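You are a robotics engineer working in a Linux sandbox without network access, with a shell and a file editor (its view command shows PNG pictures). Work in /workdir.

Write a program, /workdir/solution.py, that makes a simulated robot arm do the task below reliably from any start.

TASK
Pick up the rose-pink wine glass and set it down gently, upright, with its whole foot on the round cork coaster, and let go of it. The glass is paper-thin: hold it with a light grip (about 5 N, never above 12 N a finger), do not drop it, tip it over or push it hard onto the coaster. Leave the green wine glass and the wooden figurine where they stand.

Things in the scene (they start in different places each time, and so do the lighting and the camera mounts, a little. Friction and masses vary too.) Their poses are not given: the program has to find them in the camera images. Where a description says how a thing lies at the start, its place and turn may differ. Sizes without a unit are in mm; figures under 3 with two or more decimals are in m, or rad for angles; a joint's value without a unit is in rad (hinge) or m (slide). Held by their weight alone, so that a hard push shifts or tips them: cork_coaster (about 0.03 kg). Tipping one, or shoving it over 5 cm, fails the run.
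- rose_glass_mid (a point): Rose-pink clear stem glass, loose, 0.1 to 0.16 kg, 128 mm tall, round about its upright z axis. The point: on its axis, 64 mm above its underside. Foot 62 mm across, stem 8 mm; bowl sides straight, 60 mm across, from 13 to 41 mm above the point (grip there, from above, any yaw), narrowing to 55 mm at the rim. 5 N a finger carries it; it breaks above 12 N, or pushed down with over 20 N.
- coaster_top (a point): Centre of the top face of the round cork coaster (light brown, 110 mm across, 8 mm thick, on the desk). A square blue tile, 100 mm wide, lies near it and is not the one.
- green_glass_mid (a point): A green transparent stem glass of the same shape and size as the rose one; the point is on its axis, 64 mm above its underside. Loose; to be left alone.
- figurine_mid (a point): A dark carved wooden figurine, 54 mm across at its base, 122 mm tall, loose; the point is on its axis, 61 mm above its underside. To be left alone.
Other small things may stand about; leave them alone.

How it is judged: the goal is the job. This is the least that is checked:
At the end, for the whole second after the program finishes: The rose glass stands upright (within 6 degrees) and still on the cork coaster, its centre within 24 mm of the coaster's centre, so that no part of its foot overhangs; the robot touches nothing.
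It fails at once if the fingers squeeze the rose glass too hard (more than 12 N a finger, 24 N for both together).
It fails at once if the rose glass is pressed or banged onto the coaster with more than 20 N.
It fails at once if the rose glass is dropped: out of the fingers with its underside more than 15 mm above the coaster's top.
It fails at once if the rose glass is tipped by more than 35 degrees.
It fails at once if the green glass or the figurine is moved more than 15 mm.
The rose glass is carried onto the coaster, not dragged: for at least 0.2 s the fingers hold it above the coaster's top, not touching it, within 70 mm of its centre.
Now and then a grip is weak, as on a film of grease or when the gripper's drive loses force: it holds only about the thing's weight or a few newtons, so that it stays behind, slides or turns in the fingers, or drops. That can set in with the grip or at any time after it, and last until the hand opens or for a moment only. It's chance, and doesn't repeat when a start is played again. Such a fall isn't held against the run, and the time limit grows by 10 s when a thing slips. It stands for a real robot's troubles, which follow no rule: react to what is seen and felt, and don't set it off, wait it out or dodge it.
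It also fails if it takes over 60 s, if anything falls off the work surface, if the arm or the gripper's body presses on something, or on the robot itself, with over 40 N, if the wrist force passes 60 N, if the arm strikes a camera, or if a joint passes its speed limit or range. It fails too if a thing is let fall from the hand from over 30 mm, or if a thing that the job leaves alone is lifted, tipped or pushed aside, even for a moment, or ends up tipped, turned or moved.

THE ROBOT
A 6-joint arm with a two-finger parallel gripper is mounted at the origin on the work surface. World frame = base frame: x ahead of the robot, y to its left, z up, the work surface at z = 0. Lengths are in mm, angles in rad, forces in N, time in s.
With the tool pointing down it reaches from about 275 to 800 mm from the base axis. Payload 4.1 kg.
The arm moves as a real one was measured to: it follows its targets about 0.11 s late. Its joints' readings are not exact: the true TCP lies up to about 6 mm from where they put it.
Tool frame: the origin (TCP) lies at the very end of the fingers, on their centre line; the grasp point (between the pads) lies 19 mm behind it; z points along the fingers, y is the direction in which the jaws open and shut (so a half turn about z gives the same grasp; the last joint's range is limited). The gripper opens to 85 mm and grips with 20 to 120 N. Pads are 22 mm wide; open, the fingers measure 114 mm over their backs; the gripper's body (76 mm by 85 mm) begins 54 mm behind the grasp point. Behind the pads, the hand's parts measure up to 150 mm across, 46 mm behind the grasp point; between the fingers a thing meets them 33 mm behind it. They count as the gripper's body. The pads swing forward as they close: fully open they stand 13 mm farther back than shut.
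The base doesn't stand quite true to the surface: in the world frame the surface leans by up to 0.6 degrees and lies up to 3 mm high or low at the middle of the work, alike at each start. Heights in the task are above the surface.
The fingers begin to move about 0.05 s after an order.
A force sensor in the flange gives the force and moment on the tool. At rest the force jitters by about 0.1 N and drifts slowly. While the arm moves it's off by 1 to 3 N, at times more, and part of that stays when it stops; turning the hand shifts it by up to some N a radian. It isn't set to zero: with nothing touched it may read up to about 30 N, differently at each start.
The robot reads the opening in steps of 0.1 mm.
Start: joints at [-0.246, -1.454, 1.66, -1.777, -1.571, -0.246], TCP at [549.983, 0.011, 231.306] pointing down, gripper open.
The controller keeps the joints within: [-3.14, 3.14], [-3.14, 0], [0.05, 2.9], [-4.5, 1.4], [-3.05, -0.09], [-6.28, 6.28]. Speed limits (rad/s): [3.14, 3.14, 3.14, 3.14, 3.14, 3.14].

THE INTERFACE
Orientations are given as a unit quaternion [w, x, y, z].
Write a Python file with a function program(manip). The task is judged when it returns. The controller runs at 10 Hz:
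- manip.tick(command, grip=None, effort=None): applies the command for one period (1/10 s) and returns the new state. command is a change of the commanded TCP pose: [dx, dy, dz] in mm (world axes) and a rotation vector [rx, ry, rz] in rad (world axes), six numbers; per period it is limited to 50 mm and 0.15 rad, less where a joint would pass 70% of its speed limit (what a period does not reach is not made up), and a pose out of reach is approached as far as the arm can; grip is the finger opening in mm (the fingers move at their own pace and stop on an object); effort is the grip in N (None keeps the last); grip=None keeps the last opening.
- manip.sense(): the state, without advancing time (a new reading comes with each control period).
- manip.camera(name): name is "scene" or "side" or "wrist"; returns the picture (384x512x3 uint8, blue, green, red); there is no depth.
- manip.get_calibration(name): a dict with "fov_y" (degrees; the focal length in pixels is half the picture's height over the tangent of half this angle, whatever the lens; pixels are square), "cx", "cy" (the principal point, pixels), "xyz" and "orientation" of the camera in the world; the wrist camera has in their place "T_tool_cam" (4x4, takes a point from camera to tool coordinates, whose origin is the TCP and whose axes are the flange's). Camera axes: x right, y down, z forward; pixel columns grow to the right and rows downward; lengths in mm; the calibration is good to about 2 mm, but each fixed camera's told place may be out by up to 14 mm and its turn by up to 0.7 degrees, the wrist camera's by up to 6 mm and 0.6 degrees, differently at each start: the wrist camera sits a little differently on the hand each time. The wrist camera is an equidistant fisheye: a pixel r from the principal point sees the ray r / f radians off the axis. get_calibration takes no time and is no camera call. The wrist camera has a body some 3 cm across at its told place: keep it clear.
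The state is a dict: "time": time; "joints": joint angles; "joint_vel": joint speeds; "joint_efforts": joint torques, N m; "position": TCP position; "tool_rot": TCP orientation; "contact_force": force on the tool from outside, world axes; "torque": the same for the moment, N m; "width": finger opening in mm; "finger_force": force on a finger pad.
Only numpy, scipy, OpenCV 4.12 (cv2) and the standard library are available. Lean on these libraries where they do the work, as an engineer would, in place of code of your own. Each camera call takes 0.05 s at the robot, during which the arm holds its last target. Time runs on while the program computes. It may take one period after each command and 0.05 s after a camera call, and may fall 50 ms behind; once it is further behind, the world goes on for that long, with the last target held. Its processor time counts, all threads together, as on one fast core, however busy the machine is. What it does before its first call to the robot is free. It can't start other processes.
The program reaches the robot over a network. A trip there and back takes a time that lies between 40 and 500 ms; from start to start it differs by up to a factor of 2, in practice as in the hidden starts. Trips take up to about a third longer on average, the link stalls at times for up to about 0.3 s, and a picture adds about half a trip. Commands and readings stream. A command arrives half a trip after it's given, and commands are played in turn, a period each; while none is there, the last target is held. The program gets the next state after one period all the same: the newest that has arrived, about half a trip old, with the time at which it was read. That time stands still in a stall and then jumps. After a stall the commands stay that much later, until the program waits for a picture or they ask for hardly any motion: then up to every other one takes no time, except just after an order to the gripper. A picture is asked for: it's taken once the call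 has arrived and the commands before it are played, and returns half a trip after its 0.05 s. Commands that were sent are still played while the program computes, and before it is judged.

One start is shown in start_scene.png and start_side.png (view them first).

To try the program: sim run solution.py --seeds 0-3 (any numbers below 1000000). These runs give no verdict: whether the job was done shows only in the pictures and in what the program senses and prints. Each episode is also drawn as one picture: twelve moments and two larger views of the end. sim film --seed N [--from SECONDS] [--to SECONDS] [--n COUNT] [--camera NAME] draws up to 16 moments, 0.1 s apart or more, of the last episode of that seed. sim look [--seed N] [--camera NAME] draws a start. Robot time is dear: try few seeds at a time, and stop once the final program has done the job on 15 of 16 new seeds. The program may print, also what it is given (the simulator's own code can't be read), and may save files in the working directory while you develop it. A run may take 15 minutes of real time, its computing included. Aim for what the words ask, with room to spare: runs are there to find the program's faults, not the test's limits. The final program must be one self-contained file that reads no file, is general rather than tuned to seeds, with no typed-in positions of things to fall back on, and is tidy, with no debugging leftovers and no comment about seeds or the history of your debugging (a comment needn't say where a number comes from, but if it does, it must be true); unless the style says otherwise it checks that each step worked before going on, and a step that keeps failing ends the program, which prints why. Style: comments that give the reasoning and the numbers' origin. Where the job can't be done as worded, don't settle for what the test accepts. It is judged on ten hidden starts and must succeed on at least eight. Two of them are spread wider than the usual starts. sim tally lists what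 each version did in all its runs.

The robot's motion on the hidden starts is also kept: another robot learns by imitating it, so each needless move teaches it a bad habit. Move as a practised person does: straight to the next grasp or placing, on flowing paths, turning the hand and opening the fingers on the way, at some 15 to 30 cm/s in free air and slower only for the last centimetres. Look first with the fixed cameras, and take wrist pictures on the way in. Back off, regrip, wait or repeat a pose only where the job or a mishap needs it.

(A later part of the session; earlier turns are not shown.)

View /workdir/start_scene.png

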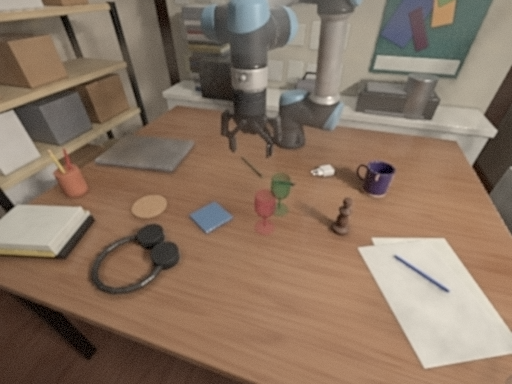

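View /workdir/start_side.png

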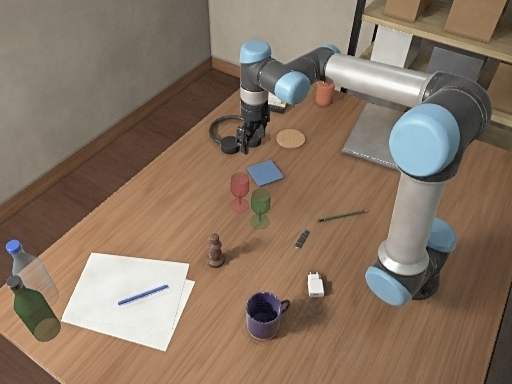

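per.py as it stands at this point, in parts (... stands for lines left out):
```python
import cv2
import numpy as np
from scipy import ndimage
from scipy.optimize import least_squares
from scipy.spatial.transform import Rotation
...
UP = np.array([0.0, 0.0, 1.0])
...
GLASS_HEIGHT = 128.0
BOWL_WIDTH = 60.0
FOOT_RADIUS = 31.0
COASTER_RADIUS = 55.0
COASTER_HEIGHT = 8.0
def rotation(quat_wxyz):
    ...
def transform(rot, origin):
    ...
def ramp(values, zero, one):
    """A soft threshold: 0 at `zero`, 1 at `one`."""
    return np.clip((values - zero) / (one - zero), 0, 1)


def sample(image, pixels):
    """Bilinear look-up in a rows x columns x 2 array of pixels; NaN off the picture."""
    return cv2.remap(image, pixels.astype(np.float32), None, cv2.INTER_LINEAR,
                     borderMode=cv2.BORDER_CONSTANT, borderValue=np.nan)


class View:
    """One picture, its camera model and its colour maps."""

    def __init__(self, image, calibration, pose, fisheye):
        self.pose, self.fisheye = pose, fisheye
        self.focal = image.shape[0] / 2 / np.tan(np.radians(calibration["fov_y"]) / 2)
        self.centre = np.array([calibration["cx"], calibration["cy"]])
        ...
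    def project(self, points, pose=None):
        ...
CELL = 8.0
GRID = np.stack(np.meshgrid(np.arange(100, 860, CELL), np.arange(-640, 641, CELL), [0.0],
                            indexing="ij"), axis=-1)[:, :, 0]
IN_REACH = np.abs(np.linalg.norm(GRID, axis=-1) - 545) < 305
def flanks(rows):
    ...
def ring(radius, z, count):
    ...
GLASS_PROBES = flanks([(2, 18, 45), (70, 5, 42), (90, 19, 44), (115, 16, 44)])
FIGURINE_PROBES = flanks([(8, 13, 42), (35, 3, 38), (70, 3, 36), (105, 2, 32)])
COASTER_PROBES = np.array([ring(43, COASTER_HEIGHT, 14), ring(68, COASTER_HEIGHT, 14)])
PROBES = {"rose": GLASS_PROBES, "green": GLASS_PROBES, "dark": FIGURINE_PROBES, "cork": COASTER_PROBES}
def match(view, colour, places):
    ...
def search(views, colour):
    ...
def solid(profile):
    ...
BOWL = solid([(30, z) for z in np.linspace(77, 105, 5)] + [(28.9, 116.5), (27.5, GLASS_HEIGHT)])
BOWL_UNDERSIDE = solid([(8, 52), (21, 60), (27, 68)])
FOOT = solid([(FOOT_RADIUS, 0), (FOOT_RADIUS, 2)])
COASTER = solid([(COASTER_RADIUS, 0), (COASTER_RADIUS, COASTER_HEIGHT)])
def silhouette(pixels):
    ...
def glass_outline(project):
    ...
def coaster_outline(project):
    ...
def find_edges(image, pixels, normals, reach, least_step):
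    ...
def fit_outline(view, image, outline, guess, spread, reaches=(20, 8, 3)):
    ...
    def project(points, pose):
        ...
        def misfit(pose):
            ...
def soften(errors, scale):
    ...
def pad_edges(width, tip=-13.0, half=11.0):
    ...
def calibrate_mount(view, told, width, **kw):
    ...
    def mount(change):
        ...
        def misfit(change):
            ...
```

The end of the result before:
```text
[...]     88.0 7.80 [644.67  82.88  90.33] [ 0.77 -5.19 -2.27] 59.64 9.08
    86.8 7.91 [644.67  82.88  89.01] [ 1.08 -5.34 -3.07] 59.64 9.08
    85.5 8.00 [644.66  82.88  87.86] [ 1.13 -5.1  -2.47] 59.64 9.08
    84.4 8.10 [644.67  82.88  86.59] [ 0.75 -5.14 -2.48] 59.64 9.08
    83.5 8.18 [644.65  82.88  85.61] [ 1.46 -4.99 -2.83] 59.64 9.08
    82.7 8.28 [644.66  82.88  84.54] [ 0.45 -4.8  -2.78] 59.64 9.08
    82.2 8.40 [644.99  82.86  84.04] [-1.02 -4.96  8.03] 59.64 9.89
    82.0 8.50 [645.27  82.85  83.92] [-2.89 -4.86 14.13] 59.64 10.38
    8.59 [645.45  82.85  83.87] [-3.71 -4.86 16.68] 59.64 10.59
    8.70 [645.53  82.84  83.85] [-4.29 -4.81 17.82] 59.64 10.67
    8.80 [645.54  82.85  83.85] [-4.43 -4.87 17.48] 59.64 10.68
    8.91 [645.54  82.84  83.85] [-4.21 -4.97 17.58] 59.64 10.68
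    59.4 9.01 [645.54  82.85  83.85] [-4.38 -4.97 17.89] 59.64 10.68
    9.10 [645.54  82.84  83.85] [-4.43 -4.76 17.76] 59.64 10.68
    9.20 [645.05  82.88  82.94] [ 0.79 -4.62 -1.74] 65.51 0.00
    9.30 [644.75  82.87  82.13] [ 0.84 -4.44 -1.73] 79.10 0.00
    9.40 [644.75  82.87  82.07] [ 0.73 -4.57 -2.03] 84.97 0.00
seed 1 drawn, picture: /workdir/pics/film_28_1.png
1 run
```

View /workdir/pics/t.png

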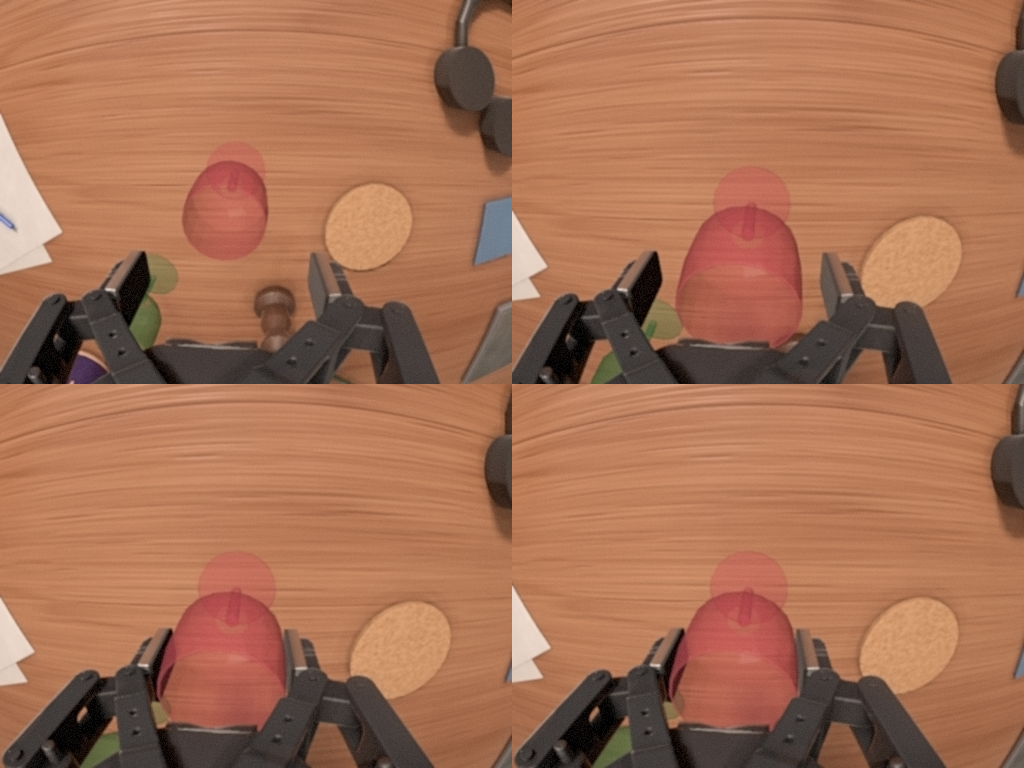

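```bash
cd /workdir; cat > solution.py <<'E'
"""Stand the rose wine glass on the cork coaster.

All three cameras find the things from the start pose. One wrist picture just
above the glass centres the grasp, one just above the coaster centres the
set-down, and a last one checks the result. Units: mm, rad, N, s.
"""
import itertools

import cv2
import numpy as np
from scipy import ndimage
from scipy.interpolate import BSpline, make_interp_spline
from scipy.optimize import least_squares
from scipy.spatial.transform import Rotation

cv2.setNumThreads(1)  # all threads count as robot time, so more gain nothing

UP = np.array([0.0, 0.0, 1.0])
PERIOD = 0.1

# Sizes from the task description.
GLASS_HEIGHT = 128.0
BOWL_WIDTH = 60.0
FOOT_RADIUS = 31.0
COASTER_RADIUS = 55.0
COASTER_HEIGHT = 8.0
OPEN = 85.0
LEAST_EFFORT = 20.0
GRIP_FORCE = 5.0

# TCP heights above the glass's underside. The bowl is straight from 77 to 105 mm and the rim
# meets the hand 52 mm behind the TCP: at 83 the pads lie on the straight part, 7 mm to spare.
GRASP_HEIGHT = 83.0
LOOK_HEIGHT = 155.0


class Failure(Exception):
    """The job cannot go on."""


class Mishap(Exception):
    """A step went wrong, but a fresh look and a new grasp may mend it."""


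# ------------------------------------------------------------------ cameras

def rotation(quat_wxyz):
    return Rotation.from_quat(np.roll(quat_wxyz, -1))


def transform(rot, origin):
    matrix = np.eye(4)
    matrix[:3, :3], matrix[:3, 3] = rot.as_matrix(), origin
    return matrix


def ramp(values, zero, one):
    """A soft threshold: 0 at `zero`, 1 at `one`."""
    return np.clip((values - zero) / (one - zero), 0, 1)


def sample(image, pixels):
    """Bilinear look-up of an (m, n, 2) array of pixels; NaN off the picture."""
    return cv2.remap(image, pixels.astype(np.float32), None, cv2.INTER_LINEAR,
                     borderMode=cv2.BORDER_CONSTANT, borderValue=np.nan)


class View:
    """One picture, its camera model and its colour maps."""

    def __init__(self, image, calibration, pose, fisheye):
        self.pose, self.fisheye = pose, fisheye
        self.focal = image.shape[0] / 2 / np.tan(np.radians(calibration["fov_y"]) / 2)
        self.centre = np.array([calibration["cx"], calibration["cy"]])

        def against_desk(values):
            """The desk fills most of the middle of every picture, so it is the median there."""
            rows, columns = values.shape
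            return values - np.median(values[rows // 3:rows * 3 // 4:4, columns // 8:columns * 7 // 8:4])

        # Differences of log colours hardly change with shading or wood grain.
        smooth = cv2.GaussianBlur(image.astype(np.float32), (0, 0), 0.7)
        blue, green, red = cv2.split(cv2.log(smooth + 8))
        tint = against_desk(red + blue - 2 * green)  # rose glass well above 0, green glass well below
        yellow = against_desk(green - red)           # in sample pictures cork is 0.05 to 0.1 above the desk
        self.light = np.exp(against_desk(red))
        self.pink = ramp(tint, 0, 0.4) * ramp(red - blue, 0, 0.15) * ramp(self.light, 0.4, 0.55)
        brown = (np.abs(yellow) < 0.19) & (np.abs(tint) < 0.18) & (self.light > 0.45)
        self.maps = {
            "rose glass": ramp(self.pink, 0.25, 0.6),
            "green glass": ramp(tint, -0.14, -0.24),
            "figurine": ramp(self.light, 0.8, 0.6) * ramp(tint, -0.05, 0.02),
            # Cork is so like the desk that only the step across its edge tells; other colours abstain.
            "coaster": np.where(brown, (yellow + 0.2 * np.log(self.light)) / 0.05, np.nan),
            "clutter": (~brown).astype(np.float32),
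        }

    def project(self, points, pose=None):
        pose = self.pose if pose is None else pose
        local = (points - pose[:3, 3]) @ pose[:3, :3]
        if self.fisheye:
            off_axis = np.hypot(local[..., 0], local[..., 1]) + 1e-9
            scale = np.arctan2(off_axis, local[..., 2]) / off_axis
        else:
            scale = 1 / np.maximum(local[..., 2], 1.0)
        return self.centre + self.focal * local[..., :2] * scale[..., None]


# ------------------------------------------------- coarse search of the desk

CELL = 8.0
GRID = np.stack(np.meshgrid(np.arange(100, 860, CELL), np.arange(-640, 641, CELL), [0.0],
                            indexing="ij"), axis=-1)[:, :, 0]
IN_REACH = (np.linalg.norm(GRID, axis=-1) > 240) & (np.linalg.norm(GRID, axis=-1) < 850)


def ring(radius, z, count):
    angles = np.linspace(0, 2 * np.pi, count, endpoint=False)
    return np.stack([radius * np.cos(angles), radius * np.sin(angles), np.full(count, z)], axis=-1)


def flanks(rows):
    """Probes on both flanks of a standing thing, from rows of (height, inside, outside)."""
    return np.array([[(0, side * row[k], row[0]) for row in rows for side in (-1, 1)] for k in (1, 2)], float)


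# Pairs of points, one inside and one outside a thing's outline, far enough from it to bridge a grid cell.
GLASS_PROBES = flanks([(2, 18, 45), (70, 5, 42), (90, 19, 44), (115, 16, 44)])
PROBES = {
    "rose glass": GLASS_PROBES,
    "green glass": GLASS_PROBES,
    "figurine": flanks([(8, 13, 42), (35, 3, 38), (70, 3, 36), (105, 2, 32)]),
    "coaster": np.array([ring(43, COASTER_HEIGHT, 14), ring(68, COASTER_HEIGHT, 14)]),
}


def match(view, name):
    """For each cell, the share of probe pairs that fit the thing standing there; NaN if out of view."""
    places = GRID[IN_REACH]
    away = (places - view.pose[:3, 3]) * [1, 1, 0]
    away /= np.linalg.norm(away, axis=1, keepdims=True) + 1e-9
    facing_camera = np.stack([away, np.cross(UP, away), np.broadcast_to(UP, away.shape)], axis=1)
    pixels = view.project(places[:, None] + PROBES[name].reshape(-1, 3) @ facing_camera)
    inside, outside = np.hsplit(sample(view.maps[name], pixels), 2)
    in_picture = np.all((pixels > 0) & (pixels < view.light.shape[::-1]), axis=(1, 2))
    score = np.full(IN_REACH.shape, np.nan)
    score[IN_REACH] = np.where(in_picture, np.nan_to_num(np.clip(inside - outside, -1, 1)).mean(axis=1), np.nan)
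    return score


def search(views, name):
    """The place on the desk where the views agree that the thing stands, or None."""
    scores = [match(view, name) for view in views]
    # A fixed camera's told pose can misplace a thing by some 25 mm, so its vote counts 3 cells around.
    votes = sum(np.isfinite(score) * ndimage.maximum_filter(np.nan_to_num(score), 3 if view.fisheye else 7)
                for view, score in zip(views, scores))
    agreed = ndimage.gaussian_filter(votes / np.maximum(np.isfinite(scores).sum(axis=0), 2), 0.7)
    best = np.unravel_index(agreed.argmax(), agreed.shape)
    if agreed[best] < 0.6:
        return None
    near = np.linalg.norm(GRID - GRID[best], axis=-1) < 40
    weight = sum((5 if view.fisheye else 1) * np.nan_to_num(score).clip(0) ** 6 for view, score in zip(views, scores))
    return np.average(GRID[near], axis=0, weights=weight[near])


def find_clutter(views, known):
    """Places of unnamed tall things: cells above which no camera can see through to bare desk."""
    blocked = IN_REACH.copy()
    for view, height in itertools.product(views, (20, 50, 80)):
        covered = ~(sample(view.maps["clutter"], view.project(GRID + height * UP)) < 0.5)
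        blocked &= ndimage.maximum_filter(covered, 1 if view.fisheye else 3)
    for place in known:
        blocked &= np.linalg.norm(GRID - place, axis=-1) > 70
    labels, count = ndimage.label(blocked)
    return [GRID[labels == k].mean(axis=0) for k in range(1, count + 1) if np.sum(labels == k) >= 8]


# --------------------------------------------------------- fine outline fits

def solid(profile):
    """Points on a round thing, from (radius, height) rows."""
    return np.vstack([ring(radius, z, 48) for radius, z in profile])


# Below 77 mm the bowl's shape is a guess; it only serves to tell what hides the foot.
BOWL = solid([(8, 52), (21, 60), (27, 68), *((30, z) for z in range(77, 106, 7)), (28.9, 116.5), (27.5, 128)])
FOOT = solid([(FOOT_RADIUS, 0), (FOOT_RADIUS, 2)])
COASTER = solid([(COASTER_RADIUS, 0), (COASTER_RADIUS, COASTER_HEIGHT)])


def silhouette(points, project):
    """Of a convex solid: the points on its outline, their outward normals in the picture, their pixels."""
    pixels = project(points).astype(np.float32)
    index = cv2.convexHull(pixels, returnPoints=False)[:, 0]
    tangent = np.roll(pixels[index], -1, axis=0) - np.roll(pixels[index], 1, axis=0)
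    normals = tangent[:, ::-1] * [1, -1] / np.linalg.norm(tangent, axis=1, keepdims=True)
    return points[index], normals, pixels[index]


def glass_outline(project, top=GLASS_HEIGHT):
    """The outline of bowl and foot up to the height `top`, except where one lies before the other."""
    parts = [silhouette(BOWL, project), silhouette(FOOT, project)]
    kept = []
    for (points, normals, pixels), (_, _, other) in zip(parts, parts[::-1]):
        free = np.array([cv2.pointPolygonTest(other, pixel.tolist(), True) < -2 for pixel in pixels])
        free &= (points[:, 2] < 10) | ((points[:, 2] >= 77) & (points[:, 2] <= top))
        kept.append((points[free], normals[free]))
    return [np.vstack(column) for column in zip(*kept)]


def find_edges(image, pixels, normals, reach, least_step):
    """Along each normal, the steepest fall of the image within `reach` pixels, and whether there is one."""
    steps = np.arange(-reach - 1, reach + 1.01, 0.25)
    profiles = sample(image, pixels[:, None] + steps[:, None] * normals[:, None])
    fall = ndimage.gaussian_filter1d(np.nan_to_num(profiles[:, :-8] - profiles[:, 8:]), 2, axis=1)
    offset = steps[4:-4][fall.argmax(axis=1)]
    return pixels + offset[:, None] * normals, (fall.max(axis=1) > least_step) & (np.abs(offset) < reach)


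def fit_edges(image, outline, project, spread, reaches):
    """Adjust parameters, expected within `spread` of zero, until a model's outline lies on the image's edges.

    `project(points, parameters)` gives pixels. Returns the parameters and the share of the outline that fits.
    """
    spread = np.asarray(spread, float)
    values = np.zeros(len(spread))
    for reach in reaches:
        points, normals = outline(lambda model: project(model, values))
        edges, found = find_edges(image, project(points, values), normals, reach, least_step=0.12)
        if found.sum() < 10:
            return np.zeros(len(spread)), 0.0

        def misfit(trial):
            return np.sum((project(points, trial) - edges) * normals, axis=1)[found]

        def residuals(trial):
            # A Cauchy loss on the edges only: false edges must lose their pull, the prior must not.
            errors, scale = misfit(trial), reach / 4
            return np.r_[np.sign(errors) * scale * np.sqrt(np.log1p((errors / scale) ** 2)), trial / spread]

        values = least_squares(residuals, values, x_scale=spread, max_nfev=10, ftol=1e-3).x
    return values, np.sum(np.abs(misfit(values)) < 1.5) / len(points)


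def fit_standing_glass(view, guess):
    """The centre of the underside of the upright rose glass, or None."""
    shift, share = fit_edges(view.pink, glass_outline, lambda points, by: view.project(points + guess + by),
                             spread=(20, 20, 4), reaches=(24, 8, 3))
    return guess + shift if share > 0.6 else None


def fit_held_glass(view, tcp):
    """The centre of the underside of the glass in the fingers, or None.

    The pads fix it sideways, but it may have slid down or swung about them. They hide the upper bowl.
    """
    pivot = 97 * UP  # the middle of the line on which a pad touches the bowl

    def posed(points, by):
        swung = Rotation.from_rotvec([by[3], by[4], 0]).apply(points - pivot) + pivot
        return swung + tcp - GRASP_HEIGHT * UP + by[:3]

    change, share = fit_edges(view.pink, lambda project: glass_outline(project, top=GRASP_HEIGHT + 2),
                              lambda points, by: view.project(posed(points, by)),
                              spread=(2, 2, 10, 0.05, 0.05), reaches=(16, 8, 3))
    return posed(np.zeros(3), change) if share > 0.5 else None


def fit_coaster(view, guess):
    """The centre of the coaster's underside, or None."""
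    shift, share = fit_edges(view.maps["coaster"], lambda project: silhouette(COASTER, project)[:2],
                             lambda points, by: view.project(points + guess + by),
                             spread=(20, 20, 4), reaches=(20, 8, 3))
    return guess + shift if share > 0.4 else None


def fit_mount(view, told, width):
    """The wrist camera's true pose on the hand, from the edges of the open pads in its picture.

    The told place may be out by 6 mm, half the room that the open fingers leave beside the bowl.
    """
    # Each pad's end (13 mm behind the TCP when open) and its far long edge (it is 22 mm wide).
    # Blur makes the gap between dark pads look a little wider than it is.
    edge = [(x, -13, 0, 1) for x in np.linspace(-8, 8, 9)] + [(-11, z, -1, 0) for z in np.linspace(-16, -40, 9)]
    points = np.array([(x, side * (width / 2 + 0.4), z) for side in (-1, 1) for x, z, _, _ in edge])
    outward = np.array([(x, 0, z) for _, _, x, z in edge * 2], float)
    pixels = view.project(points, told)
    tangent = view.project(points + np.cross(outward, [0, 1, 0]), told) - pixels
    normals = tangent[:, ::-1] * [1, -1] / np.linalg.norm(tangent, axis=1, keepdims=True)
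    normals *= np.sign(np.sum(normals * (view.project(points + outward, told) - pixels), axis=1))[:, None]

    def mount(by):
        return told @ transform(Rotation.from_rotvec(by[:3]), by[3:])

    change, share = fit_edges(1 - np.minimum(view.light, 1), lambda _: (points, normals),
                              lambda model, by: view.project(model, mount(by)),
                              spread=(0.007, 0.007, 0.007, 4, 4, 4), reaches=(16, 7, 3))
    return mount(change) if share > 0.75 else None


class Eyes:
    """Takes the pictures and keeps the wrist camera's calibration."""

    def __init__(self, manip):
        self.manip = manip
        self.mount = None

    def fixed(self, name):
        calibration = self.manip.get_calibration(name)
        pose = transform(rotation(calibration["orientation"]), calibration["xyz"])
        return View(self.manip.camera(name), calibration, pose, fisheye=False)

    def wrist(self):
        """The arm must be at rest, as the reading is not from the very moment of the picture."""
        calibration = self.manip.get_calibration("wrist")
        told = np.asarray(calibration["T_tool_cam"])
        image, state = self.manip.camera("wrist"), self.manip.sense()
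        view = View(image, calibration, None, fisheye=True)
        if self.mount is None and state["width"] > OPEN - 1:
            self.mount = fit_mount(view, told, state["width"])
        hand = transform(rotation(state["tool_rot"]), state["position"])
        view.pose = hand @ (told if self.mount is None else self.mount)
        return view


class Desk:
    """Where the things stand. What is not meant to move is remembered, as the arm may hide it later."""

    def __init__(self):
        self.glass = self.coaster = self.obstacles = None

    def survey(self, eyes):
        names = list(PROBES) if self.coaster is None else ["rose glass"]
        for _ in range(3):
            views = [eyes.fixed("scene"), eyes.fixed("side"), eyes.wrist()]
            places = {name: search(views, name) for name in names}
            missing = [name for name in names if places[name] is None]
            if not missing:
                break
        else:
            raise Failure("not found standing on the desk: " + ", ".join(missing))

        # A thing at the rim of the wrist picture keeps its coarse place until the close look.
        fine = fit_standing_glass(views[-1], places["rose glass"])
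        self.glass = places["rose glass"] if fine is None else fine
        if self.coaster is None:
            fine = fit_coaster(views[-1], places["coaster"])
            self.coaster = places["coaster"] if fine is None else fine
            self.obstacles = np.array([places["green glass"], places["figurine"],
                                       *find_clutter(views, places.values())])


# ----------------------------------------------------------------- planning

MARGIN = 35.0  # room to leave beside other things; their places are good to about 10 mm


def curve(corners):
    """A smooth path from the first to the last corner that rounds those between (corners on axis 0)."""
    degree = min(2, len(corners) - 1)
    knots = np.r_[[0] * degree, np.linspace(0, 1, len(corners) - degree + 1), [1] * degree]
    return BSpline(knots, np.asarray(corners), degree)(np.linspace(0, 1, 81))


def clearance(tcp, yaw, obstacles):
    """The room between the hand with the glass in it and the nearest obstacle, each taken as glass-sized."""
    offset = obstacles[:, :2] - tcp[..., None, :2]
    cos, sin = np.cos(yaw)[..., None], np.sin(yaw)[..., None]
    across, along = offset[..., 0] * cos + offset[..., 1] * sin, offset[..., 1] * cos - offset[..., 0] * sin
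    above = tcp[..., None, 2] - GLASS_HEIGHT
    # At a neighbour's height the open fingers fit in a rounded bar of 140 by 36 mm.
    fingers = np.maximum(np.hypot(across, np.maximum(np.abs(along) - 52, 0)) - 18 - FOOT_RADIUS, above)
    glass = np.maximum(np.hypot(across, along) - 2 * FOOT_RADIUS, above - GRASP_HEIGHT)
    return np.minimum(fingers, glass).min(axis=-1)


def choose_yaw(place, present, obstacles):
    """The least turn of the hand that keeps the fingers clear of the neighbours of a glass at `place`."""
    yaws = np.radians(np.arange(-100, 101, 5))
    lacking = np.maximum(MARGIN - clearance(place + GRASP_HEIGHT * UP, yaws, obstacles), 0)
    return yaws[np.argmin(lacking + 5 * np.abs(yaws - present))]


def distances(path):
    """The distance travelled up to each point of a path (points on axis 0)."""
    return np.cumsum(np.linalg.norm(np.diff(path, axis=0, prepend=path[:1]), axis=-1), axis=0)


def turning(travelled, first, last):
    """The yaw along a path: a smooth turn that is over before the path's end."""
    share = ramp(travelled / travelled[-1], 0.05, 0.9)
    return first + (last - first) * share ** 2 * (3 - 2 * share)


def plan_carry(start, end, first_yaw, last_yaw, obstacles):
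    """The shortest of a family of arcs, round or over the obstacles, that keeps the margin."""
    chord = (end - start) * [1, 1, 0]
    aside = np.cross(UP, chord) / (np.linalg.norm(chord) + 1e-9)
    swerves = np.arange(-150, 151, 30)
    corners = [(start, start + lift * UP,
                start + lift * UP + share * chord + out * aside,
                start + lift * UP + (1 - share) * chord + back * aside,
                start + lift * UP + chord, end)
               for lift, share in ((55, 0.15), (55, 0.3), (180, 0.1), (230, 0.05))
               for out, back in (itertools.product(swerves, swerves) if lift < GLASS_HEIGHT else [(0, 0)])]
    paths = curve(np.swapaxes(corners, 0, 1))
    travelled = distances(paths)
    room = clearance(paths, turning(travelled, first_yaw, last_yaw), obstacles)
    wanted = min(MARGIN, room[0, 0], room[-1, 0])
    reach = np.linalg.norm(paths[..., :2], axis=-1)
    lacking = np.max([wanted - room, 300 - reach, reach - 780], axis=(0, 1)).clip(0)
    return paths[:, np.argmin(travelled[-1] + 30 * lacking)]


# ------------------------------------------------------------------- motion

class Arm:
    """Streams commands and keeps track of the commanded pose. The tool always points down."""

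    def __init__(self, manip):
        self.manip = manip
        self.state = manip.sense()
        self.position = np.array(self.state["position"], float)
        tool_x = rotation(self.state["tool_rot"]).apply([1, 0, 0])
        self.yaw = np.arctan2(tool_x[1], tool_x[0])

    def step(self, position=None, yaw=None, grip=None):
        position = self.position if position is None else position
        yaw = self.yaw if yaw is None else yaw
        self.state = self.manip.tick([*(position - self.position), 0, 0, yaw - self.yaw],
                                     grip=grip, effort=None if grip is None else LEAST_EFFORT)
        self.position, self.yaw = position, yaw
        return self.state

    def schedule(self, path, yaw=None, speed=280.0, end_speed=30.0, acceleration=700.0):
        """One (position, yaw) a period along a path: slower in bends and turns, easing into the end."""
        travelled = distances(path) + np.linspace(0, 1e-3, len(path))  # strictly rising, to divide by
        yaws = turning(travelled, self.yaw, self.yaw if yaw is None else yaw)
        bend = np.linalg.norm(np.gradient(np.gradient(path, travelled, axis=0), travelled, axis=0), axis=1)
        limit = np.min([np.sqrt(acceleration / (bend + 1e-9)),
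                        1.2 / (np.abs(np.gradient(yaws, travelled)) + 1e-9),  # the controller allows 1.5 rad/s
                        end_speed + 5 * (travelled[-1] - travelled)], axis=0).clip(1, speed)
        limit[0] = 0
        speeds = np.sqrt(np.min(limit ** 2 + 2 * acceleration * np.abs(travelled[:, None] - travelled), axis=1))
        times = np.r_[0, np.cumsum(2 * np.diff(travelled) / (speeds[1:] + speeds[:-1]))]
        ticks = np.linspace(0, times[-1], int(np.ceil(times[-1] / PERIOD)) + 1)[1:]
        return [(pose[:3], pose[3]) for pose in make_interp_spline(times, np.c_[path, yaws], k=1)(ticks)]

    def follow(self, path, **pace):
        for pose in self.schedule(path, **pace):
            self.step(*pose)

    def settle(self):
        """Let the lagging arm arrive. The last 2 mm are gone by the time a picture can be taken."""
        for _ in range(20):
            if np.linalg.norm(self.state["position"] - self.position) < 2:
                return
            self.step()
        raise Failure("the arm does not reach its target")


# ------------------------------------------------------------------ the job

def reach_for_glass(arm, eyes, desk):
    """Bring the open fingers down round the bowl, centred by a close look on the way."""
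    over = desk.glass + LOOK_HEIGHT * UP
    bend = over + max(0.6 * (arm.position[2] - over[2]), 0) * UP
    arm.follow(curve([arm.position, bend, over]), yaw=choose_yaw(desk.glass, arm.yaw, desk.obstacles))
    arm.settle()
    glass = fit_standing_glass(eyes.wrist(), desk.glass)
    if glass is None:
        raise Mishap("the close look shows no upright rose glass")
    desk.glass = glass

    # The sideways correction is over before the fingertips come level with the rim.
    path = curve([arm.position, glass + 140 * UP, glass + 120 * UP, glass + GRASP_HEIGHT * UP])
    unloaded = arm.state["contact_force"][2]
    for position, yaw in arm.schedule(path, speed=160):
        # The fingers begin to close on the way down, still 5 mm clear of the bowl on each side.
        narrow = position[2] < glass[2] + GRASP_HEIGHT + 10
        if arm.step(position, yaw, BOWL_WIDTH + 10 if narrow else None)["contact_force"][2] > unloaded + 8:
            raise Mishap("the fingers met something on the way down")


def grip_lightly(arm):
    """Close until each finger presses with about 5 N.

    The least effort, 20 N, would break the glass, so the force is set through the opening. Measured on
    the bowl, it rises by 20 N a mm of commanded opening and by 30 N a mm of read opening. Each order is
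    worked out from one reading of opening and force alone, so late readings or a faltering drive cannot
    add up to a harder squeeze.
    """
    for opening in (BOWL_WIDTH + 4, BOWL_WIDTH + 1.5):
        arm.step(grip=opening)
    for _ in range(40):
        width, force = arm.state["width"], arm.state["finger_force"]
        if force > GRIP_FORCE - 1:
            return
        if width < BOWL_WIDTH - 2:
            raise Mishap("the bowl is not between the fingers")
        opening = min(opening, width + force / 30 - GRIP_FORCE / 20)
        arm.step(grip=opening)
    raise Mishap("the grip does not build up")


def check_hold(state):
    """A glass that stays behind or slides out leaves the pads without force, as the bowl narrows upwards."""
    if state["finger_force"] < 0.3:
        raise Mishap("the glass slipped out of the fingers")


def carry(arm, desk):
    """Lift the glass and bring its foot to 28 mm above the coaster: it can slide 17 mm and still be held."""
    end = desk.coaster + (COASTER_HEIGHT + 28 + GRASP_HEIGHT) * UP
    yaw = choose_yaw(desk.coaster, arm.yaw, desk.obstacles)
    for pose in arm.schedule(plan_carry(arm.position, end, arm.yaw, yaw, desk.obstacles), yaw=yaw):
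        check_hold(arm.step(*pose))
    arm.settle()


def set_down(arm, eyes, desk):
    """Lower the glass onto the middle of the coaster until the wrist feels it stand."""
    for _ in range(3):
        # Foot and coaster are measured in one picture, so the arm's and the camera's errors cancel.
        view = eyes.wrist()
        foot, coaster = fit_held_glass(view, arm.position), fit_coaster(view, desk.coaster)
        check_hold(arm.manip.sense())
        if foot is None or coaster is None:
            continue
        desk.coaster = coaster
        landing = arm.position + coaster + COASTER_HEIGHT * UP - foot
        above = landing + 4 * UP
        unloaded = [arm.manip.sense()["contact_force"][2]]
        path = curve([arm.position, above + 0.5 * (arm.position[2] - above[2]) * UP, above])
        for pose in arm.schedule(path, speed=100, end_speed=8):
            unloaded.append(arm.step(*pose)["contact_force"][2])
        for _ in range(100):
            height = arm.state["position"][2]
            if arm.state["contact_force"][2] > np.median(unloaded) + 3:
                arm.step(np.r_[landing[:2], height - 0.1])
                return
            if height < landing[2] - 8:
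                break
            arm.step(np.r_[landing[:2], np.clip(height - 0.8, arm.position[2] - 0.3, arm.position[2])])
    raise Failure("the glass could not be stood on the coaster")


def let_go(arm):
    """Open, and rise clear of the rim."""
    for _ in range(20):
        if arm.step(grip=OPEN)["width"] > BOWL_WIDTH + 3:
            break
    else:
        raise Failure("the fingers do not open")
    arm.follow(curve([arm.position, arm.position + (LOOK_HEIGHT - GRASP_HEIGHT) * UP]))
    arm.settle()


def check_result(eyes, desk):
    glass = fit_standing_glass(eyes.wrist(), desk.coaster + COASTER_HEIGHT * UP)
    if glass is None:
        raise Mishap("the glass is not seen standing on the coaster")
    off_centre = np.linalg.norm((glass - desk.coaster)[:2])
    if off_centre > COASTER_RADIUS - FOOT_RADIUS - 6:
        raise Mishap(f"the glass stands {off_centre:.0f} mm off the coaster's centre")
    print(f"Done: the glass stands {off_centre:.1f} mm from the coaster's centre.")


def program(manip):
    arm, eyes, desk = Arm(manip), Eyes(manip), Desk()
    try:
        for _ in range(4):
            desk.survey(eyes)
            try:
                reach_for_glass(arm, eyes, desk)
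                grip_lightly(arm)
                carry(arm, desk)
                set_down(arm, eyes, desk)
                let_go(arm)
                check_result(eyes, desk)
                return
            except Mishap as mishap:
                print(f"Mishap: {mishap}.")
                let_go(arm)
        raise Failure("four tries went wrong")
    except Failure as failure:
        print(f"Stopped: {failure}.")
E
cat > harness.txt <<'E'


# ---- development harness
import pickle, time
_program = program
class _Rec:
    def __init__(s, m): s.m=m; s.log=[]; s.pics=[]; s.ev=[]; s.cmd=np.array(m.sense()['position'],float); s.g=85; s.phase=''
    def sense(s): return s.m.sense()
    def get_calibration(s,n): return s.m.get_calibration(n)
    def camera(s,n):
        im=s.m.camera(n); s.pics.append((n,s.phase,im,s.m.sense(),s.m.get_calibration(n))); return im
    def tick(s,c,grip=None,effort=None):
        st=s.m.tick(c,grip=grip,effort=effort); s.cmd=s.cmd+c[:3]
        if grip is not None: s.g=grip
        s.log.append((s.phase,s.cmd,s.g,st)); return st
def program(manip):
    r=_Rec(manip); G=globals(); old={}
    def wrap(n,ph):
        f=old[n]=G[n]
        def w(*a,**k):
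            if ph: r.phase=n
            o=f(*a,**k)
            if not ph: r.ev.append((n,r.phase,o))
            return o
        G[n]=w
    for n in 'reach_for_glass grip_lightly carry set_down let_go check_result'.split(): wrap(n,1)
    for n in 'search find_clutter fit_edges fit_standing_glass fit_held_glass fit_coaster fit_mount plan_carry choose_yaw'.split(): wrap(n,0)
    try: _program(r)
    finally:
        G.update(old); pickle.dump(dict(log=r.log,pics=r.pics,ev=r.ev),open('data/last.pkl','wb'))
E
cat > run.sh <<'E'
cat solution.py harness.txt > dev.py
for s in "$@"; do rm -f data/last.pkl; sim run dev.py --seeds $s | grep -v -e '^1 run' -e printed; mv data/last.pkl data/r$s.pkl; python3 summ.py $s; done
E
cat > summ.py <<'E'
import pickle,sys,numpy as np
np.set_printoptions(precision=1,suppress=True,linewidth=200)
d=pickle.load(open(f'data/r{sys.argv[1]}.pkl','rb')); L=d['log']
if len(sys.argv)>2:
    for p,c,g,s in L: print(p[:8],'%.2f'%s['time'],c,s['position'],s['contact_force'],'%.2f %.2f %.2f'%(g,s['width'],s['finger_force']))
    for e in d['ev']:
        if e[0] not in('plan_carry','fit_mount'): print(e)
ph=lambda n:[l for l in L if l[0]==n]; ev=lambda n,p=None:[e[2] for e in d['ev'] if e[0]==n and p in(None,e[1])]
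print('    ticks',[len(ph(n)) for n in 'reach_for_glass grip_lightly carry set_down let_go'.split()],'shares',[round(float(e[1]),2) for e in ev('fit_edges')],'yaw',np.degrees(ev('choose_yaw')),'clutter',[c[:2].round() for c in ev('find_clutter')[0]])
c=ph('carry'); sd=ph('set_down')
if c: print('    grip cmd %.2f w %.2f F med %.1f max %.1f'%(c[-1][2],c[-1][3]['width'],np.median([l[3]['finger_force'] for l in c]),max(l[3]['finger_force'] for l in L)),'top z %.0f'%max(l[1][2] for l in c),'glass',ev('fit_standing_glass','reach_for_glass')[-1])
try:
    f=ev('fit_held_glass')[-1]; co=ev('fit_coaster')[-1]; tcp=c[-1][1]; F=[l[3]['contact_force'][2] for l in sd+ph('let_go')[:3]]
    print('    held',f-tcp+[0,0,83],'coaster',co,'corr',co-tcp+[0,0,119],'touch-pred %.1f'%(sd[-1][3]['position'][2]-(tcp[2]+co[2]+8-f[2])),'touch-grasp-8 %.1f'%(sd[-1][3]['position'][2]-ph('grip_lightly')[-1][1][2]-8),'push %.1f'%(max(F)-np.median(F)))
except Exception as e: print('   ',e)
E
bash run.sh 0 2 3 4; python3 summ.py 0 v
```

```text
seed 0: ran (14.93 s, 0.28 s of it while the program computed)
  peaks (forces smoothed over 0.04 s; joint_speed as a share of its limit): {'wrist_N': 7.94, 'joint_speed': 0.17}
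    Done: the glass stands 0.8 mm from the coaster's centre.
seed 0 drawn, picture: /workdir/pics/film_29_0.png
    ticks [28, 22, 31, 29, 12] shares [1.0, 0.7, 1.0, 1.0, 1.0, 0.74, 1.0] yaw [0. 0.] clutter [array([258., 370.]), array([ 321., -468.]), array([599., 475.])]
    grip cmd 59.69 w 59.74 F med 5.1 max 5.8 top z 140 glass [509.7 316.4   2.1]
    held [0.3 0.8 0.6] coaster [ 455.7 -257.6    5.2] corr [5.3 3.9 7.4] touch-pred -1.2 touch-grasp-8 1.3 push 8.1
seed 2: ran (13.38 s, 0.28 s of it while the program computed)
  peaks (forces smoothed over 0.04 s; joint_speed as a share of its limit): {'wrist_N': 5.4, 'joint_speed': 0.19}
    Done: the glass stands 0.7 mm from the coaster's centre.
seed 2 drawn, picture: /workdir/pics/film_30_2.png
    ticks [21, 21, 24, 30, 12] shares [1.0, 0.81, 1.0, 1.0, 1.0, 0.72, 0.97] yaw [0. 0.] clutter [array([274., 355.]), array([293., 391.]), array([ 358., -496.]), array([615., 470.]), array([ 595., -588.]), array([ 737., -173.])]
    grip cmd 59.69 w 59.74 F med 5.0 max 5.5 top z 141 glass [452.6  84.9   3.3]
    held [-0.4 -0.1 -0.3] coaster [ 532.6 -304.1    6.1] corr [2.5 4.6 4.7] touch-pred -1.9 touch-grasp-8 1.3 push 6.4
seed 3: ran (13.48 s, 0.25 s of it while the program computed)
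  peaks (forces smoothed over 0.04 s; joint_speed as a share of its limit): {'wrist_N': 7.39, 'joint_speed': 0.15}
    Done: the glass stands 0.8 mm from the coaster's centre.
seed 3 drawn, picture: /workdir/pics/film_31_3.png
    ticks [24, 22, 22, 28, 12] shares [1.0, 0.96, 1.0, 0.9, 1.0, 0.71, 0.99] yaw [0. 0.] clutter [array([272., 357.]), array([303., 393.]), array([ 350., -469.]), array([622., 462.])]
    grip cmd 59.69 w 59.74 F med 5.1 max 5.6 top z 140 glass [614.  200.9   2. ]
    held [0.5 0.3 1.8] coaster [ 577.3 -153.5    5.2] corr [0.9 0.9 3.2] touch-pred -0.7 touch-grasp-8 0.7 push 7.5
seed 4: ran (14.22 s, 0.25 s of it while the program computed)
  peaks (forces smoothed over 0.04 s; joint_speed as a share of its limit): {'wrist_N': 6.98, 'joint_speed': 0.27}
    Done: the glass stands 0.7 mm from the coaster's centre.
seed 4 drawn, picture: /workdir/pics/film_32_4.png
    ticks [23, 28, 29, 25, 12] shares [0.97, 1.0, 1.0, 1.0, 1.0, 0.72, 0.99] yaw [40. 40.] clutter [array([261., 366.]), array([605., 471.]), array([553., -90.]), array([ 716., -228.])]
    grip cmd 59.69 w 59.74 F med 5.2 max 5.8 top z 140 glass [493.8 158.3   2.2]
    held [-0.3  0.2  0.7] coaster [ 507.9 -311.5    4.6] corr [3.6 6.2 6.2] touch-pred -0.3 touch-grasp-8 1.3 push 8.4
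reach_fo 0.92 [549.4   5.  230.8] [550.    0.  231.3] [ 3.1  5.4 -8.6] 85.00 85.39 0.00
reach_fo 1.01 [548.4  12.8 230. ] [549.8   1.2 231.2] [ 3.5  4.9 -9.1] 85.00 85.39 0.00
reach_fo 1.12 [546.5  28.1 228.5] [549.2   6.6 230.6] [ 2.4  5.2 -9.2] 85.00 85.39 0.00
reach_fo 1.20 [543.8  49.8 226.2] [548.3  14.  229.9] [ 3.9  5.1 -9.3] 85.00 85.39 0.00
reach_fo 1.32 [540.5  75.8 223.3] [546.4  29.9 228.3] [ 1.8  4.2 -9.5] 85.00 85.39 0.00
reach_fo 1.43 [537.3 102.  220.1] [543.8  52.1 225.9] [  3.2   4.2 -10.1] 85.00 85.39 0.00
reach_fo 1.52 [534.  128.1 216.6] [541.   75.  223.3] [ 3.3  5.8 -8.8] 85.00 85.39 0.00
reach_fo 1.62 [530.8 154.2 212.8] [537.8 100.9 220.2] [ 2.7  5.5 -8. ] 85.00 85.39 0.00
reach_fo 1.72 [527.5 180.2 208.7] [534.5 127.  216.7] [ 3.7  6.5 -9.1] 85.00 85.39 0.00
reach_fo 1.81 [524.3 206.2 204. ] [531.6 150.9 213.3] [ 2.6  5.5 -9.5] 85.00 85.39 0.00
reach_fo 1.93 [521.1 232.  198.7] [527.8 181.3 208.4] [ 4.5  5.5 -9. ] 85.00 85.39 0.00
reach_fo 2.02 [517.9 257.6 192.4] [524.8 205.  204.1] [ 2.7  4.9 -8.4] 85.00 85.39 0.00
reach_fo 2.12 [514.8 282.4 184.7] [521.6 230.8 198.8] [ 1.9  4.7 -7.7] 85.00 85.39 0.00
reach_fo 2.22 [512.4 301.8 176.6] [518.4 256.3 192.4] [ 1.3  4.1 -8.5] 85.00 85.39 0.00
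reach_fo 2.30 [510.8 314.4 168.7] [515.9 276.6 186.3] [ 2.5  6.9 -8. ] 85.00 85.39 0.00
reach_fo 2.42 [510.  320.9 162. ] [512.7 300.8 176.3] [ 2.7  5.8 -9.3] 85.00 85.39 0.00
reach_fo 2.52 [509.7 323.4 156.8] [511.1 312.5 169.3] [ 2.3  5.3 -9. ] 85.00 85.39 0.00
reach_fo 2.62 [509.6 323.9 153.1] [510.1 320.  162.1] [ 3.   5.  -8.9] 85.00 85.39 0.00
reach_fo 2.72 [509.6 323.9 153.1] [509.7 322.7 157.3] [ 2.8  6.4 -9.6] 85.00 85.39 0.00
reach_fo 2.83 [509.6 323.9 153.1] [509.6 323.7 153.8] [ 2.6  5.3 -8.8] 85.00 85.39 0.00
reach_fo 3.10 [509.7 322.3 150.7] [509.6 323.9 153.1] [ 3.   5.4 -8.5] 85.00 85.39 0.00
reach_fo 3.20 [509.7 318.5 142.9] [509.7 323.4 152.5] [ 2.7  5.  -8.2] 85.00 85.39 0.00
reach_fo 3.30 [509.7 316.4 130.3] [509.8 321.5 148.9] [ 2.8  5.6 -8.4] 85.00 85.39 0.00
reach_fo 3.40 [509.7 316.4 115.8] [509.9 318.8 141.8] [ 2.1  5.2 -7.2] 85.00 85.39 0.00
reach_fo 3.50 [509.7 316.4 102.6] [510.  317.  130.2] [ 3.3  5.9 -8.8] 85.00 85.39 0.00
reach_fo 3.60 [509.7 316.4  94. ] [509.9 316.5 116.5] [ 2.   5.2 -9.8] 70.00 85.39 0.00
reach_fo 3.68 [509.7 316.4  88.6] [509.8 316.4 105.8] [ 2.8  5.5 -8.9] 70.00 81.99 0.00
reach_fo 3.80 [509.7 316.4  85.1] [509.7 316.4  95.1] [ 3.   4.9 -8.5] 70.00 70.14 0.00
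grip_lig 3.91 [509.7 316.4  85.1] [509.7 316.4  88.8] [ 3.3  5.7 -9.1] 64.00 70.04 0.00
grip_lig 4.01 [509.7 316.4  85.1] [509.6 316.4  85.7] [ 2.6  6.1 -8.9] 61.50 64.48 0.00
grip_lig 4.09 [509.7 316.4  85.1] [509.7 316.4  85.2] [ 2.5  6.1 -8.6] 61.50 61.70 0.00
grip_lig 4.19 [509.7 316.4  85.1] [509.7 316.4  85.1] [ 2.4  5.7 -8.4] 61.45 61.49 0.00
grip_lig 4.29 [509.7 316.4  85.1] [509.7 316.4  85.1] [ 2.5  6.  -8.6] 61.24 61.49 0.00
grip_lig 4.40 [509.7 316.4  85.1] [509.7 316.4  85.1] [ 2.5  6.  -8.2] 61.24 61.28 0.00
grip_lig 4.51 [509.7 316.4  85.1] [509.7 316.4  85.1] [ 2.7  5.7 -8.5] 61.03 61.28 0.00
grip_lig 4.59 [509.7 316.4  85.1] [509.7 316.4  85.1] [ 2.9  6.  -8.5] 61.03 61.08 0.00
grip_lig 4.70 [509.7 316.4  85.1] [509.7 316.4  85.1] [ 2.6  6.2 -8.4] 60.83 61.08 0.00
grip_lig 4.81 [509.7 316.4  85.1] [509.8 316.4  85.1] [ 2.4  5.4 -8.2] 60.83 60.87 0.12
grip_lig 4.90 [509.7 316.4  85.1] [509.8 316.4  85.1] [ 2.7  5.8 -8.4] 60.63 60.87 0.11
grip_lig 5.00 [509.7 316.4  85.1] [509.8 316.4  85.1] [ 2.4  5.6 -7.9] 60.63 60.67 0.16
grip_lig 5.09 [509.7 316.4  85.1] [509.8 316.4  85.1] [ 2.6  5.6 -8.1] 60.42 60.67 0.16
grip_lig 5.20 [509.7 316.4  85.1] [509.8 316.4  85.1] [ 2.3  5.5 -8.4] 60.42 60.46 0.16
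grip_lig 5.30 [509.7 316.4  85.1] [509.8 316.4  85.1] [ 2.7  5.7 -8.3] 60.22 60.46 0.16
grip_lig 5.41 [509.7 316.4  85.1] [509.8 316.4  85.1] [ 2.5  5.6 -8. ] 60.22 60.25 0.18
grip_lig 5.50 [509.7 316.4  85.1] [509.8 316.4  85.1] [ 2.3  5.4 -8.4] 60.01 60.25 0.17
grip_lig 5.61 [509.7 316.4  85.1] [509.8 316.4  85.1] [ 2.7  5.6 -7.8] 60.01 60.05 0.16
grip_lig 5.71 [509.7 316.4  85.1] [509.8 316.4  85.1] [ 2.6  5.4 -7.9] 59.80 60.05 0.17
grip_lig 5.80 [509.7 316.4  85.1] [509.8 316.4  85.1] [ 2.3  5.5 -7.8] 59.80 59.84 2.87
grip_lig 5.90 [509.7 316.4  85.1] [509.8 316.4  85.1] [ 2.4  5.5 -7.6] 59.69 59.84 2.96
grip_lig 6.00 [509.7 316.4  85.1] [509.8 316.4  85.2] [ 2.7  5.5 -7.2] 59.69 59.74 5.03
carry 6.09 [509.8 316.3  89.3] [509.8 316.4  85.2] [ 2.5  5.3 -7.4] 59.69 59.74 5.07
carry 6.20 [510.1 314.9  98.3] [509.6 316.4  85.6] [  2.8   5.7 -10.2] 59.69 59.74 5.12
carry 6.30 [511.5 308.7 112.5] [509.6 316.   89.4] [  2.    5.2 -11.1] 59.69 59.74 5.13
carry 6.40 [514.4 296.3 124.8] [510.  314.2  97.9] [  2.2   5.9 -12. ] 59.69 59.74 5.13
carry 6.51 [519.  276.5 133.9] [511.8 307.6 111.6] [  0.7   5.8 -10.9] 59.69 59.74 5.13
carry 6.61 [525.1 250.8 138.9] [514.8 295.2 123.6] [  2.    6.6 -10.5] 59.69 59.74 5.13
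carry 6.71 [531.2 224.3 140.1] [519.4 276.  132.7] [ 3.8  6.7 -8.9] 59.69 59.74 5.13
carry 6.79 [536.8 197.7 140.1] [524.2 255.8 137.3] [  2.4   5.6 -10. ] 59.69 59.74 5.13
carry 6.90 [541.6 170.9 140.1] [530.7 227.6 139.6] [ 1.9  5.5 -7.4] 59.69 59.74 5.13
carry 7.00 [545.4 143.9 140.1] [536.3 201.  139.9] [ 2.7  6.1 -9.9] 59.69 59.74 5.13
carry 7.10 [548.6 116.9 140.1] [541.1 174.2 140. ] [ 3.1  6.6 -9.2] 59.69 59.74 5.13
carry 7.20 [551.1  89.8 140.1] [545.1 147.2 140. ] [  2.4   6.2 -10. ] 59.69 59.74 5.13
carry 7.31 [552.9  62.6 140.1] [548.6 118.  140. ] [  3.2   6.2 -10.2] 59.69 59.74 5.13
carry 7.39 [554.2  35.4 140.1] [550.7  95.4 140. ] [ 2.3  6.5 -8.3] 59.69 59.74 5.13
carry 7.50 [554.9   8.2 140.1] [552.9  66.  140. ] [ 2.7  6.3 -9.7] 59.69 59.74 5.13
carry 7.60 [554.1 -19.1 140.1] [554.2  38.8 140. ] [  3.1   6.1 -11. ] 59.69 59.74 5.13
carry 7.70 [551.6 -46.2 140.1] [554.8  11.6 140. ] [  2.7   6.5 -11.2] 59.69 59.74 5.13
carry 7.80 [547.1 -73.  140.1] [554.1 -15.7 140. ] [  3.4   6.6 -10. ] 59.69 59.74 5.13
carry 7.91 [540.6 -99.5 140.1] [551.5 -45.  139.9] [ 3.   7.6 -9.1] 59.69 59.74 5.13
carry 7.98 [ 531.8 -125.2  140.1] [548.4 -65.2 140. ] [  1.8   5.3 -10.2] 59.69 59.74 5.13
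carry 8.10 [ 520.8 -150.1  140.1] [541.2 -96.1 139.9] [ 3.5  6.1 -9.6] 59.69 59.74 5.13
carry 8.19 [ 507.6 -173.9  140.1] [ 533.5 -119.9  139.9] [ 3.1  6.7 -9.7] 59.69 59.74 5.13
carry 8.31 [ 492.8 -196.7  139.8] [ 521. -149.  140.] [  2.8   5.1 -10.2] 59.69 59.74 5.13
carry 8.39 [ 478.  -219.3  138.2] [ 510.2 -169.   139.9] [ 3.1  5.3 -9.1] 59.69 59.74 5.13
carry 8.50 [ 465.8 -238.   135. ] [ 494.8 -194.1  139.5] [  3.2   6.3 -10.1] 59.69 59.74 5.13
carry 8.58 [ 457.5 -250.8  130.6] [ 482.7 -212.6  138.4] [  2.8   5.4 -11.2] 59.69 59.74 5.13
carry 8.70 [ 452.8 -257.9  125.5] [ 468.2 -234.8  135.1] [ 2.4  4.2 -9.4] 59.69 59.74 5.13
carry 8.79 [ 450.8 -260.9  120.6] [ 459.9 -247.3  131.3] [  3.3   5.  -10. ] 59.69 59.74 5.13
carry 8.90 [ 450.4 -261.5  116.8] [ 453.9 -256.2  126. ] [  2.4   4.4 -10.4] 59.69 59.74 5.13
carry 9.00 [ 450.4 -261.5  116.8] [ 451.4 -260.   121.2] [ 2.3  4.6 -9.4] 59.69 59.74 5.13
carry 9.11 [ 450.4 -261.5  116.8] [ 450.5 -261.2  117.6] [  2.2   5.  -10.4] 59.69 59.74 5.13
set_down 9.41 [ 451.8 -260.6  114.2] [ 450.4 -261.5  116.7] [ 2.7  5.6 -9.5] 59.69 59.74 5.13
set_down 9.45 [ 454.1 -259.2  108.5] [ 450.5 -261.4  116.6] [ 2.7  5.5 -9.2] 59.69 59.74 5.13
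set_down 9.59 [ 455.  -258.7  104.6] [ 452.1 -260.5  113.5] [ 3.1  5.  -8.8] 59.69 59.74 5.13
set_down 9.71 [ 455.3 -258.5  102.1] [ 454.  -259.2  108.1] [  2.5   5.  -10.4] 59.69 59.74 5.13
set_down 9.80 [ 455.4 -258.4  100.6] [ 454.8 -258.7  104.7] [ 2.8  5.4 -9.8] 59.69 59.74 5.13
set_down 9.89 [ 455.4 -258.4   99.6] [ 455.1 -258.4  102.4] [ 2.1  4.9 -9.6] 59.69 59.74 5.13
set_down 10.00 [ 455.4 -258.4   99.6] [ 455.3 -258.3  100.6] [ 2.6  5.  -9.7] 59.69 59.74 5.13
set_down 10.09 [ 455.4 -258.4   99.6] [ 455.3 -258.3   99.7] [ 2.5  5.4 -9.5] 59.69 59.74 5.13
set_down 10.18 [ 455.4 -258.4   99.3] [ 455.4 -258.3   99.5] [ 2.9  5.5 -9.7] 59.69 59.74 5.13
set_down 10.30 [ 455.4 -258.4   99. ] [ 455.4 -258.3   99.4] [ 2.8  5.2 -9.2] 59.69 59.74 5.13
set_down 10.38 [ 455.4 -258.4   98.7] [ 455.4 -258.3   99.2] [ 2.5  5.4 -9.4] 59.69 59.74 5.13
set_down 10.50 [ 455.4 -258.4   98.4] [ 455.4 -258.3   98.9] [ 2.9  5.7 -9.2] 59.69 59.74 5.13
set_down 10.60 [ 455.4 -258.4   98.1] [ 455.4 -258.3   98.6] [ 3.2  5.6 -9.1] 59.69 59.74 5.13
set_down 10.70 [ 455.4 -258.4   97.8] [ 455.4 -258.3   98.3] [ 3.2  5.5 -9.3] 59.69 59.74 5.13
set_down 10.81 [ 455.4 -258.4   97.5] [ 455.4 -258.3   98. ] [ 2.6  5.4 -9.1] 59.69 59.74 5.13
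set_down 10.90 [ 455.4 -258.4   97.2] [ 455.4 -258.3   97.8] [ 2.9  5.7 -9.1] 59.69 59.74 5.13
set_down 11.01 [ 455.4 -258.4   97. ] [ 455.4 -258.3   97.4] [ 2.8  5.6 -9.7] 59.69 59.74 5.13
set_down 11.10 [ 455.4 -258.4   96.7] [ 455.4 -258.3   97.2] [ 2.7  5.  -9.7] 59.69 59.74 5.13
set_down 11.21 [ 455.4 -258.4   96.4] [ 455.4 -258.3   96.9] [  2.5   5.6 -10. ] 59.69 59.74 5.13
set_down 11.29 [ 455.4 -258.4   96.1] [ 455.4 -258.3   96.6] [  2.2   5.2 -10.1] 59.69 59.74 5.13
set_down 11.39 [ 455.4 -258.4   95.8] [ 455.4 -258.3   96.3] [ 2.3  5.3 -9.7] 59.69 59.74 5.13
set_down 11.50 [ 455.4 -258.4   95.5] [ 455.4 -258.3   96. ] [  2.3   5.6 -10.4] 59.69 59.74 5.13
set_down 11.61 [ 455.4 -258.4   95.2] [ 455.4 -258.3   95.7] [ 2.3  5.4 -9.9] 59.69 59.74 5.13
set_down 11.70 [ 455.4 -258.4   94.9] [ 455.4 -258.3   95.4] [  2.5   5.3 -10.1] 59.69 59.74 5.13
set_down 11.81 [ 455.4 -258.4   94.6] [ 455.4 -258.3   95.1] [ 2.7  5.4 -9.9] 59.69 59.74 5.13
set_down 11.90 [ 455.4 -258.4   94.3] [ 455.4 -258.3   94.8] [  3.2   5.3 -10.1] 59.69 59.74 5.13
set_down 11.99 [ 455.4 -258.4   94. ] [ 455.4 -258.3   94.6] [ 3.2  5.6 -9.8] 59.69 59.74 5.13
set_down 12.10 [ 455.4 -258.4   93.8] [ 455.5 -258.4   94.4] [ 2.8  6.5 -6.1] 59.69 59.74 5.41
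set_down 12.21 [ 455.4 -258.4   94.3] [ 455.6 -258.4   94.3] [ 1.9  8.  -1.8] 59.69 59.74 5.70
let_go 12.28 [ 455.4 -258.4   94.3] [ 455.7 -258.4   94.3] [ 2.   8.3 -1.4] 85.00 59.74 5.76
let_go 12.41 [ 455.4 -258.4   94.3] [ 455.5 -258.4   94.4] [ 2.3  5.6 -8.7] 85.00 65.61 0.00
let_go 12.51 [ 455.4 -258.4   97.1] [ 455.4 -258.4   94.3] [ 2.9  5.7 -8.7] 85.00 79.21 0.00
let_go 12.59 [ 455.4 -258.4  105.4] [ 455.4 -258.3   94.6] [ 2.6  5.9 -9.1] 85.00 84.97 0.00
let_go 12.71 [ 455.4 -258.4  119.3] [ 455.3 -258.3   98. ] [ 2.8  5.1 -9.3] 85.00 84.97 0.00
let_go 12.78 [ 455.4 -258.4  136.7] [ 455.3 -258.3  103.6] [ 2.4  5.8 -9.8] 85.00 84.97 0.00
let_go 12.90 [ 455.4 -258.4  149.5] [ 455.4 -258.4  118.2] [  2.5   5.4 -10.3] 85.00 84.97 0.00
let_go 12.99 [ 455.4 -258.4  157.7] [ 455.6 -258.5  132.8] [ 2.6  4.4 -8.7] 85.00 84.97 0.00
let_go 13.10 [ 455.4 -258.4  162.9] [ 455.6 -258.6  147.1] [ 3.1  6.3 -9.4] 85.00 84.97 0.00
let_go 13.20 [ 455.4 -258.4  166.3] [ 455.6 -258.5  156.1] [ 2.7  5.3 -8.3] 85.00 84.97 0.00
let_go 13.30 [ 455.4 -258.4  166.3] [ 455.5 -258.5  161.9] [ 3.1  4.7 -9.8] 85.00 84.97 0.00
let_go 13.40 [ 455.4 -258.4  166.3] [ 455.5 -258.5  165.4] [ 2.3  5.5 -8.8] 85.00 84.97 0.00
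('fit_edges', '', (array([ 0. ,  0. ,  0. , -1.3, -3.7,  0.7]), np.float64(1.0)))
('search', '', array([495.3, 324.2,   0. ]))
('search', '', array([641.7, 160.2,   0. ]))
('search', '', array([457.9,  34.1,   0. ]))
('search', '', array([ 447.9, -255.6,    0. ]))
('fit_edges', '', (array([14.3, -0.3, -1.9]), np.float64(0.7)))
('fit_standing_glass', '', array([509.6, 323.9,  -1.9]))
('fit_edges', '', (array([ 2.5, -6. , -2.2]), np.float64(1.0)))
('fit_coaster', '', array([ 450.4, -261.5,   -2.2]))
('find_clutter', '', [array([257.7, 370.4,   0. ]), array([ 320.6, -467.8,    0. ]), array([599.1, 475.3,   0. ])])
('choose_yaw', 'reach_for_glass', np.float64(0.0))
('fit_edges', 'reach_for_glass', (array([ 0.1, -7.4,  3.9]), np.float64(1.0)))
('fit_standing_glass', 'reach_for_glass', array([509.7, 316.4,   2.1]))
('choose_yaw', 'carry', np.float64(0.0))
('fit_edges', 'set_down', (array([-0.2,  0.3,  0.6,  0. , -0. ]), np.float64(1.0)))
('fit_held_glass', 'set_down', array([ 450.7, -260.8,   34.5]))
('fit_edges', 'set_down', (array([5.3, 3.9, 7.4]), np.float64(0.74)))
('fit_coaster', 'set_down', array([ 455.7, -257.6,    5.2]))
('fit_edges', 'check_result', (array([-0.5,  0.5, -2.2]), np.float64(1.0)))
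('fit_standing_glass', 'check_result', array([ 455.2, -257.1,   11. ]))
    ticks [28, 22, 31, 29, 12] shares [1.0, 0.7, 1.0, 1.0, 1.0, 0.74, 1.0] yaw [0. 0.] clutter [array([258., 370.]), array([ 321., -468.]), array([599., 475.])]
    grip cmd 59.69 w 59.74 F med 5.1 max 5.8 top z 140 glass [509.7 316.4   2.1]
    held [0.3 0.8 0.6] coaster [ 455.7 -257.6    5.2] corr [5.3 3.9 7.4] touch-pred -1.2 touch-grasp-8 1.3 push 8.1
```

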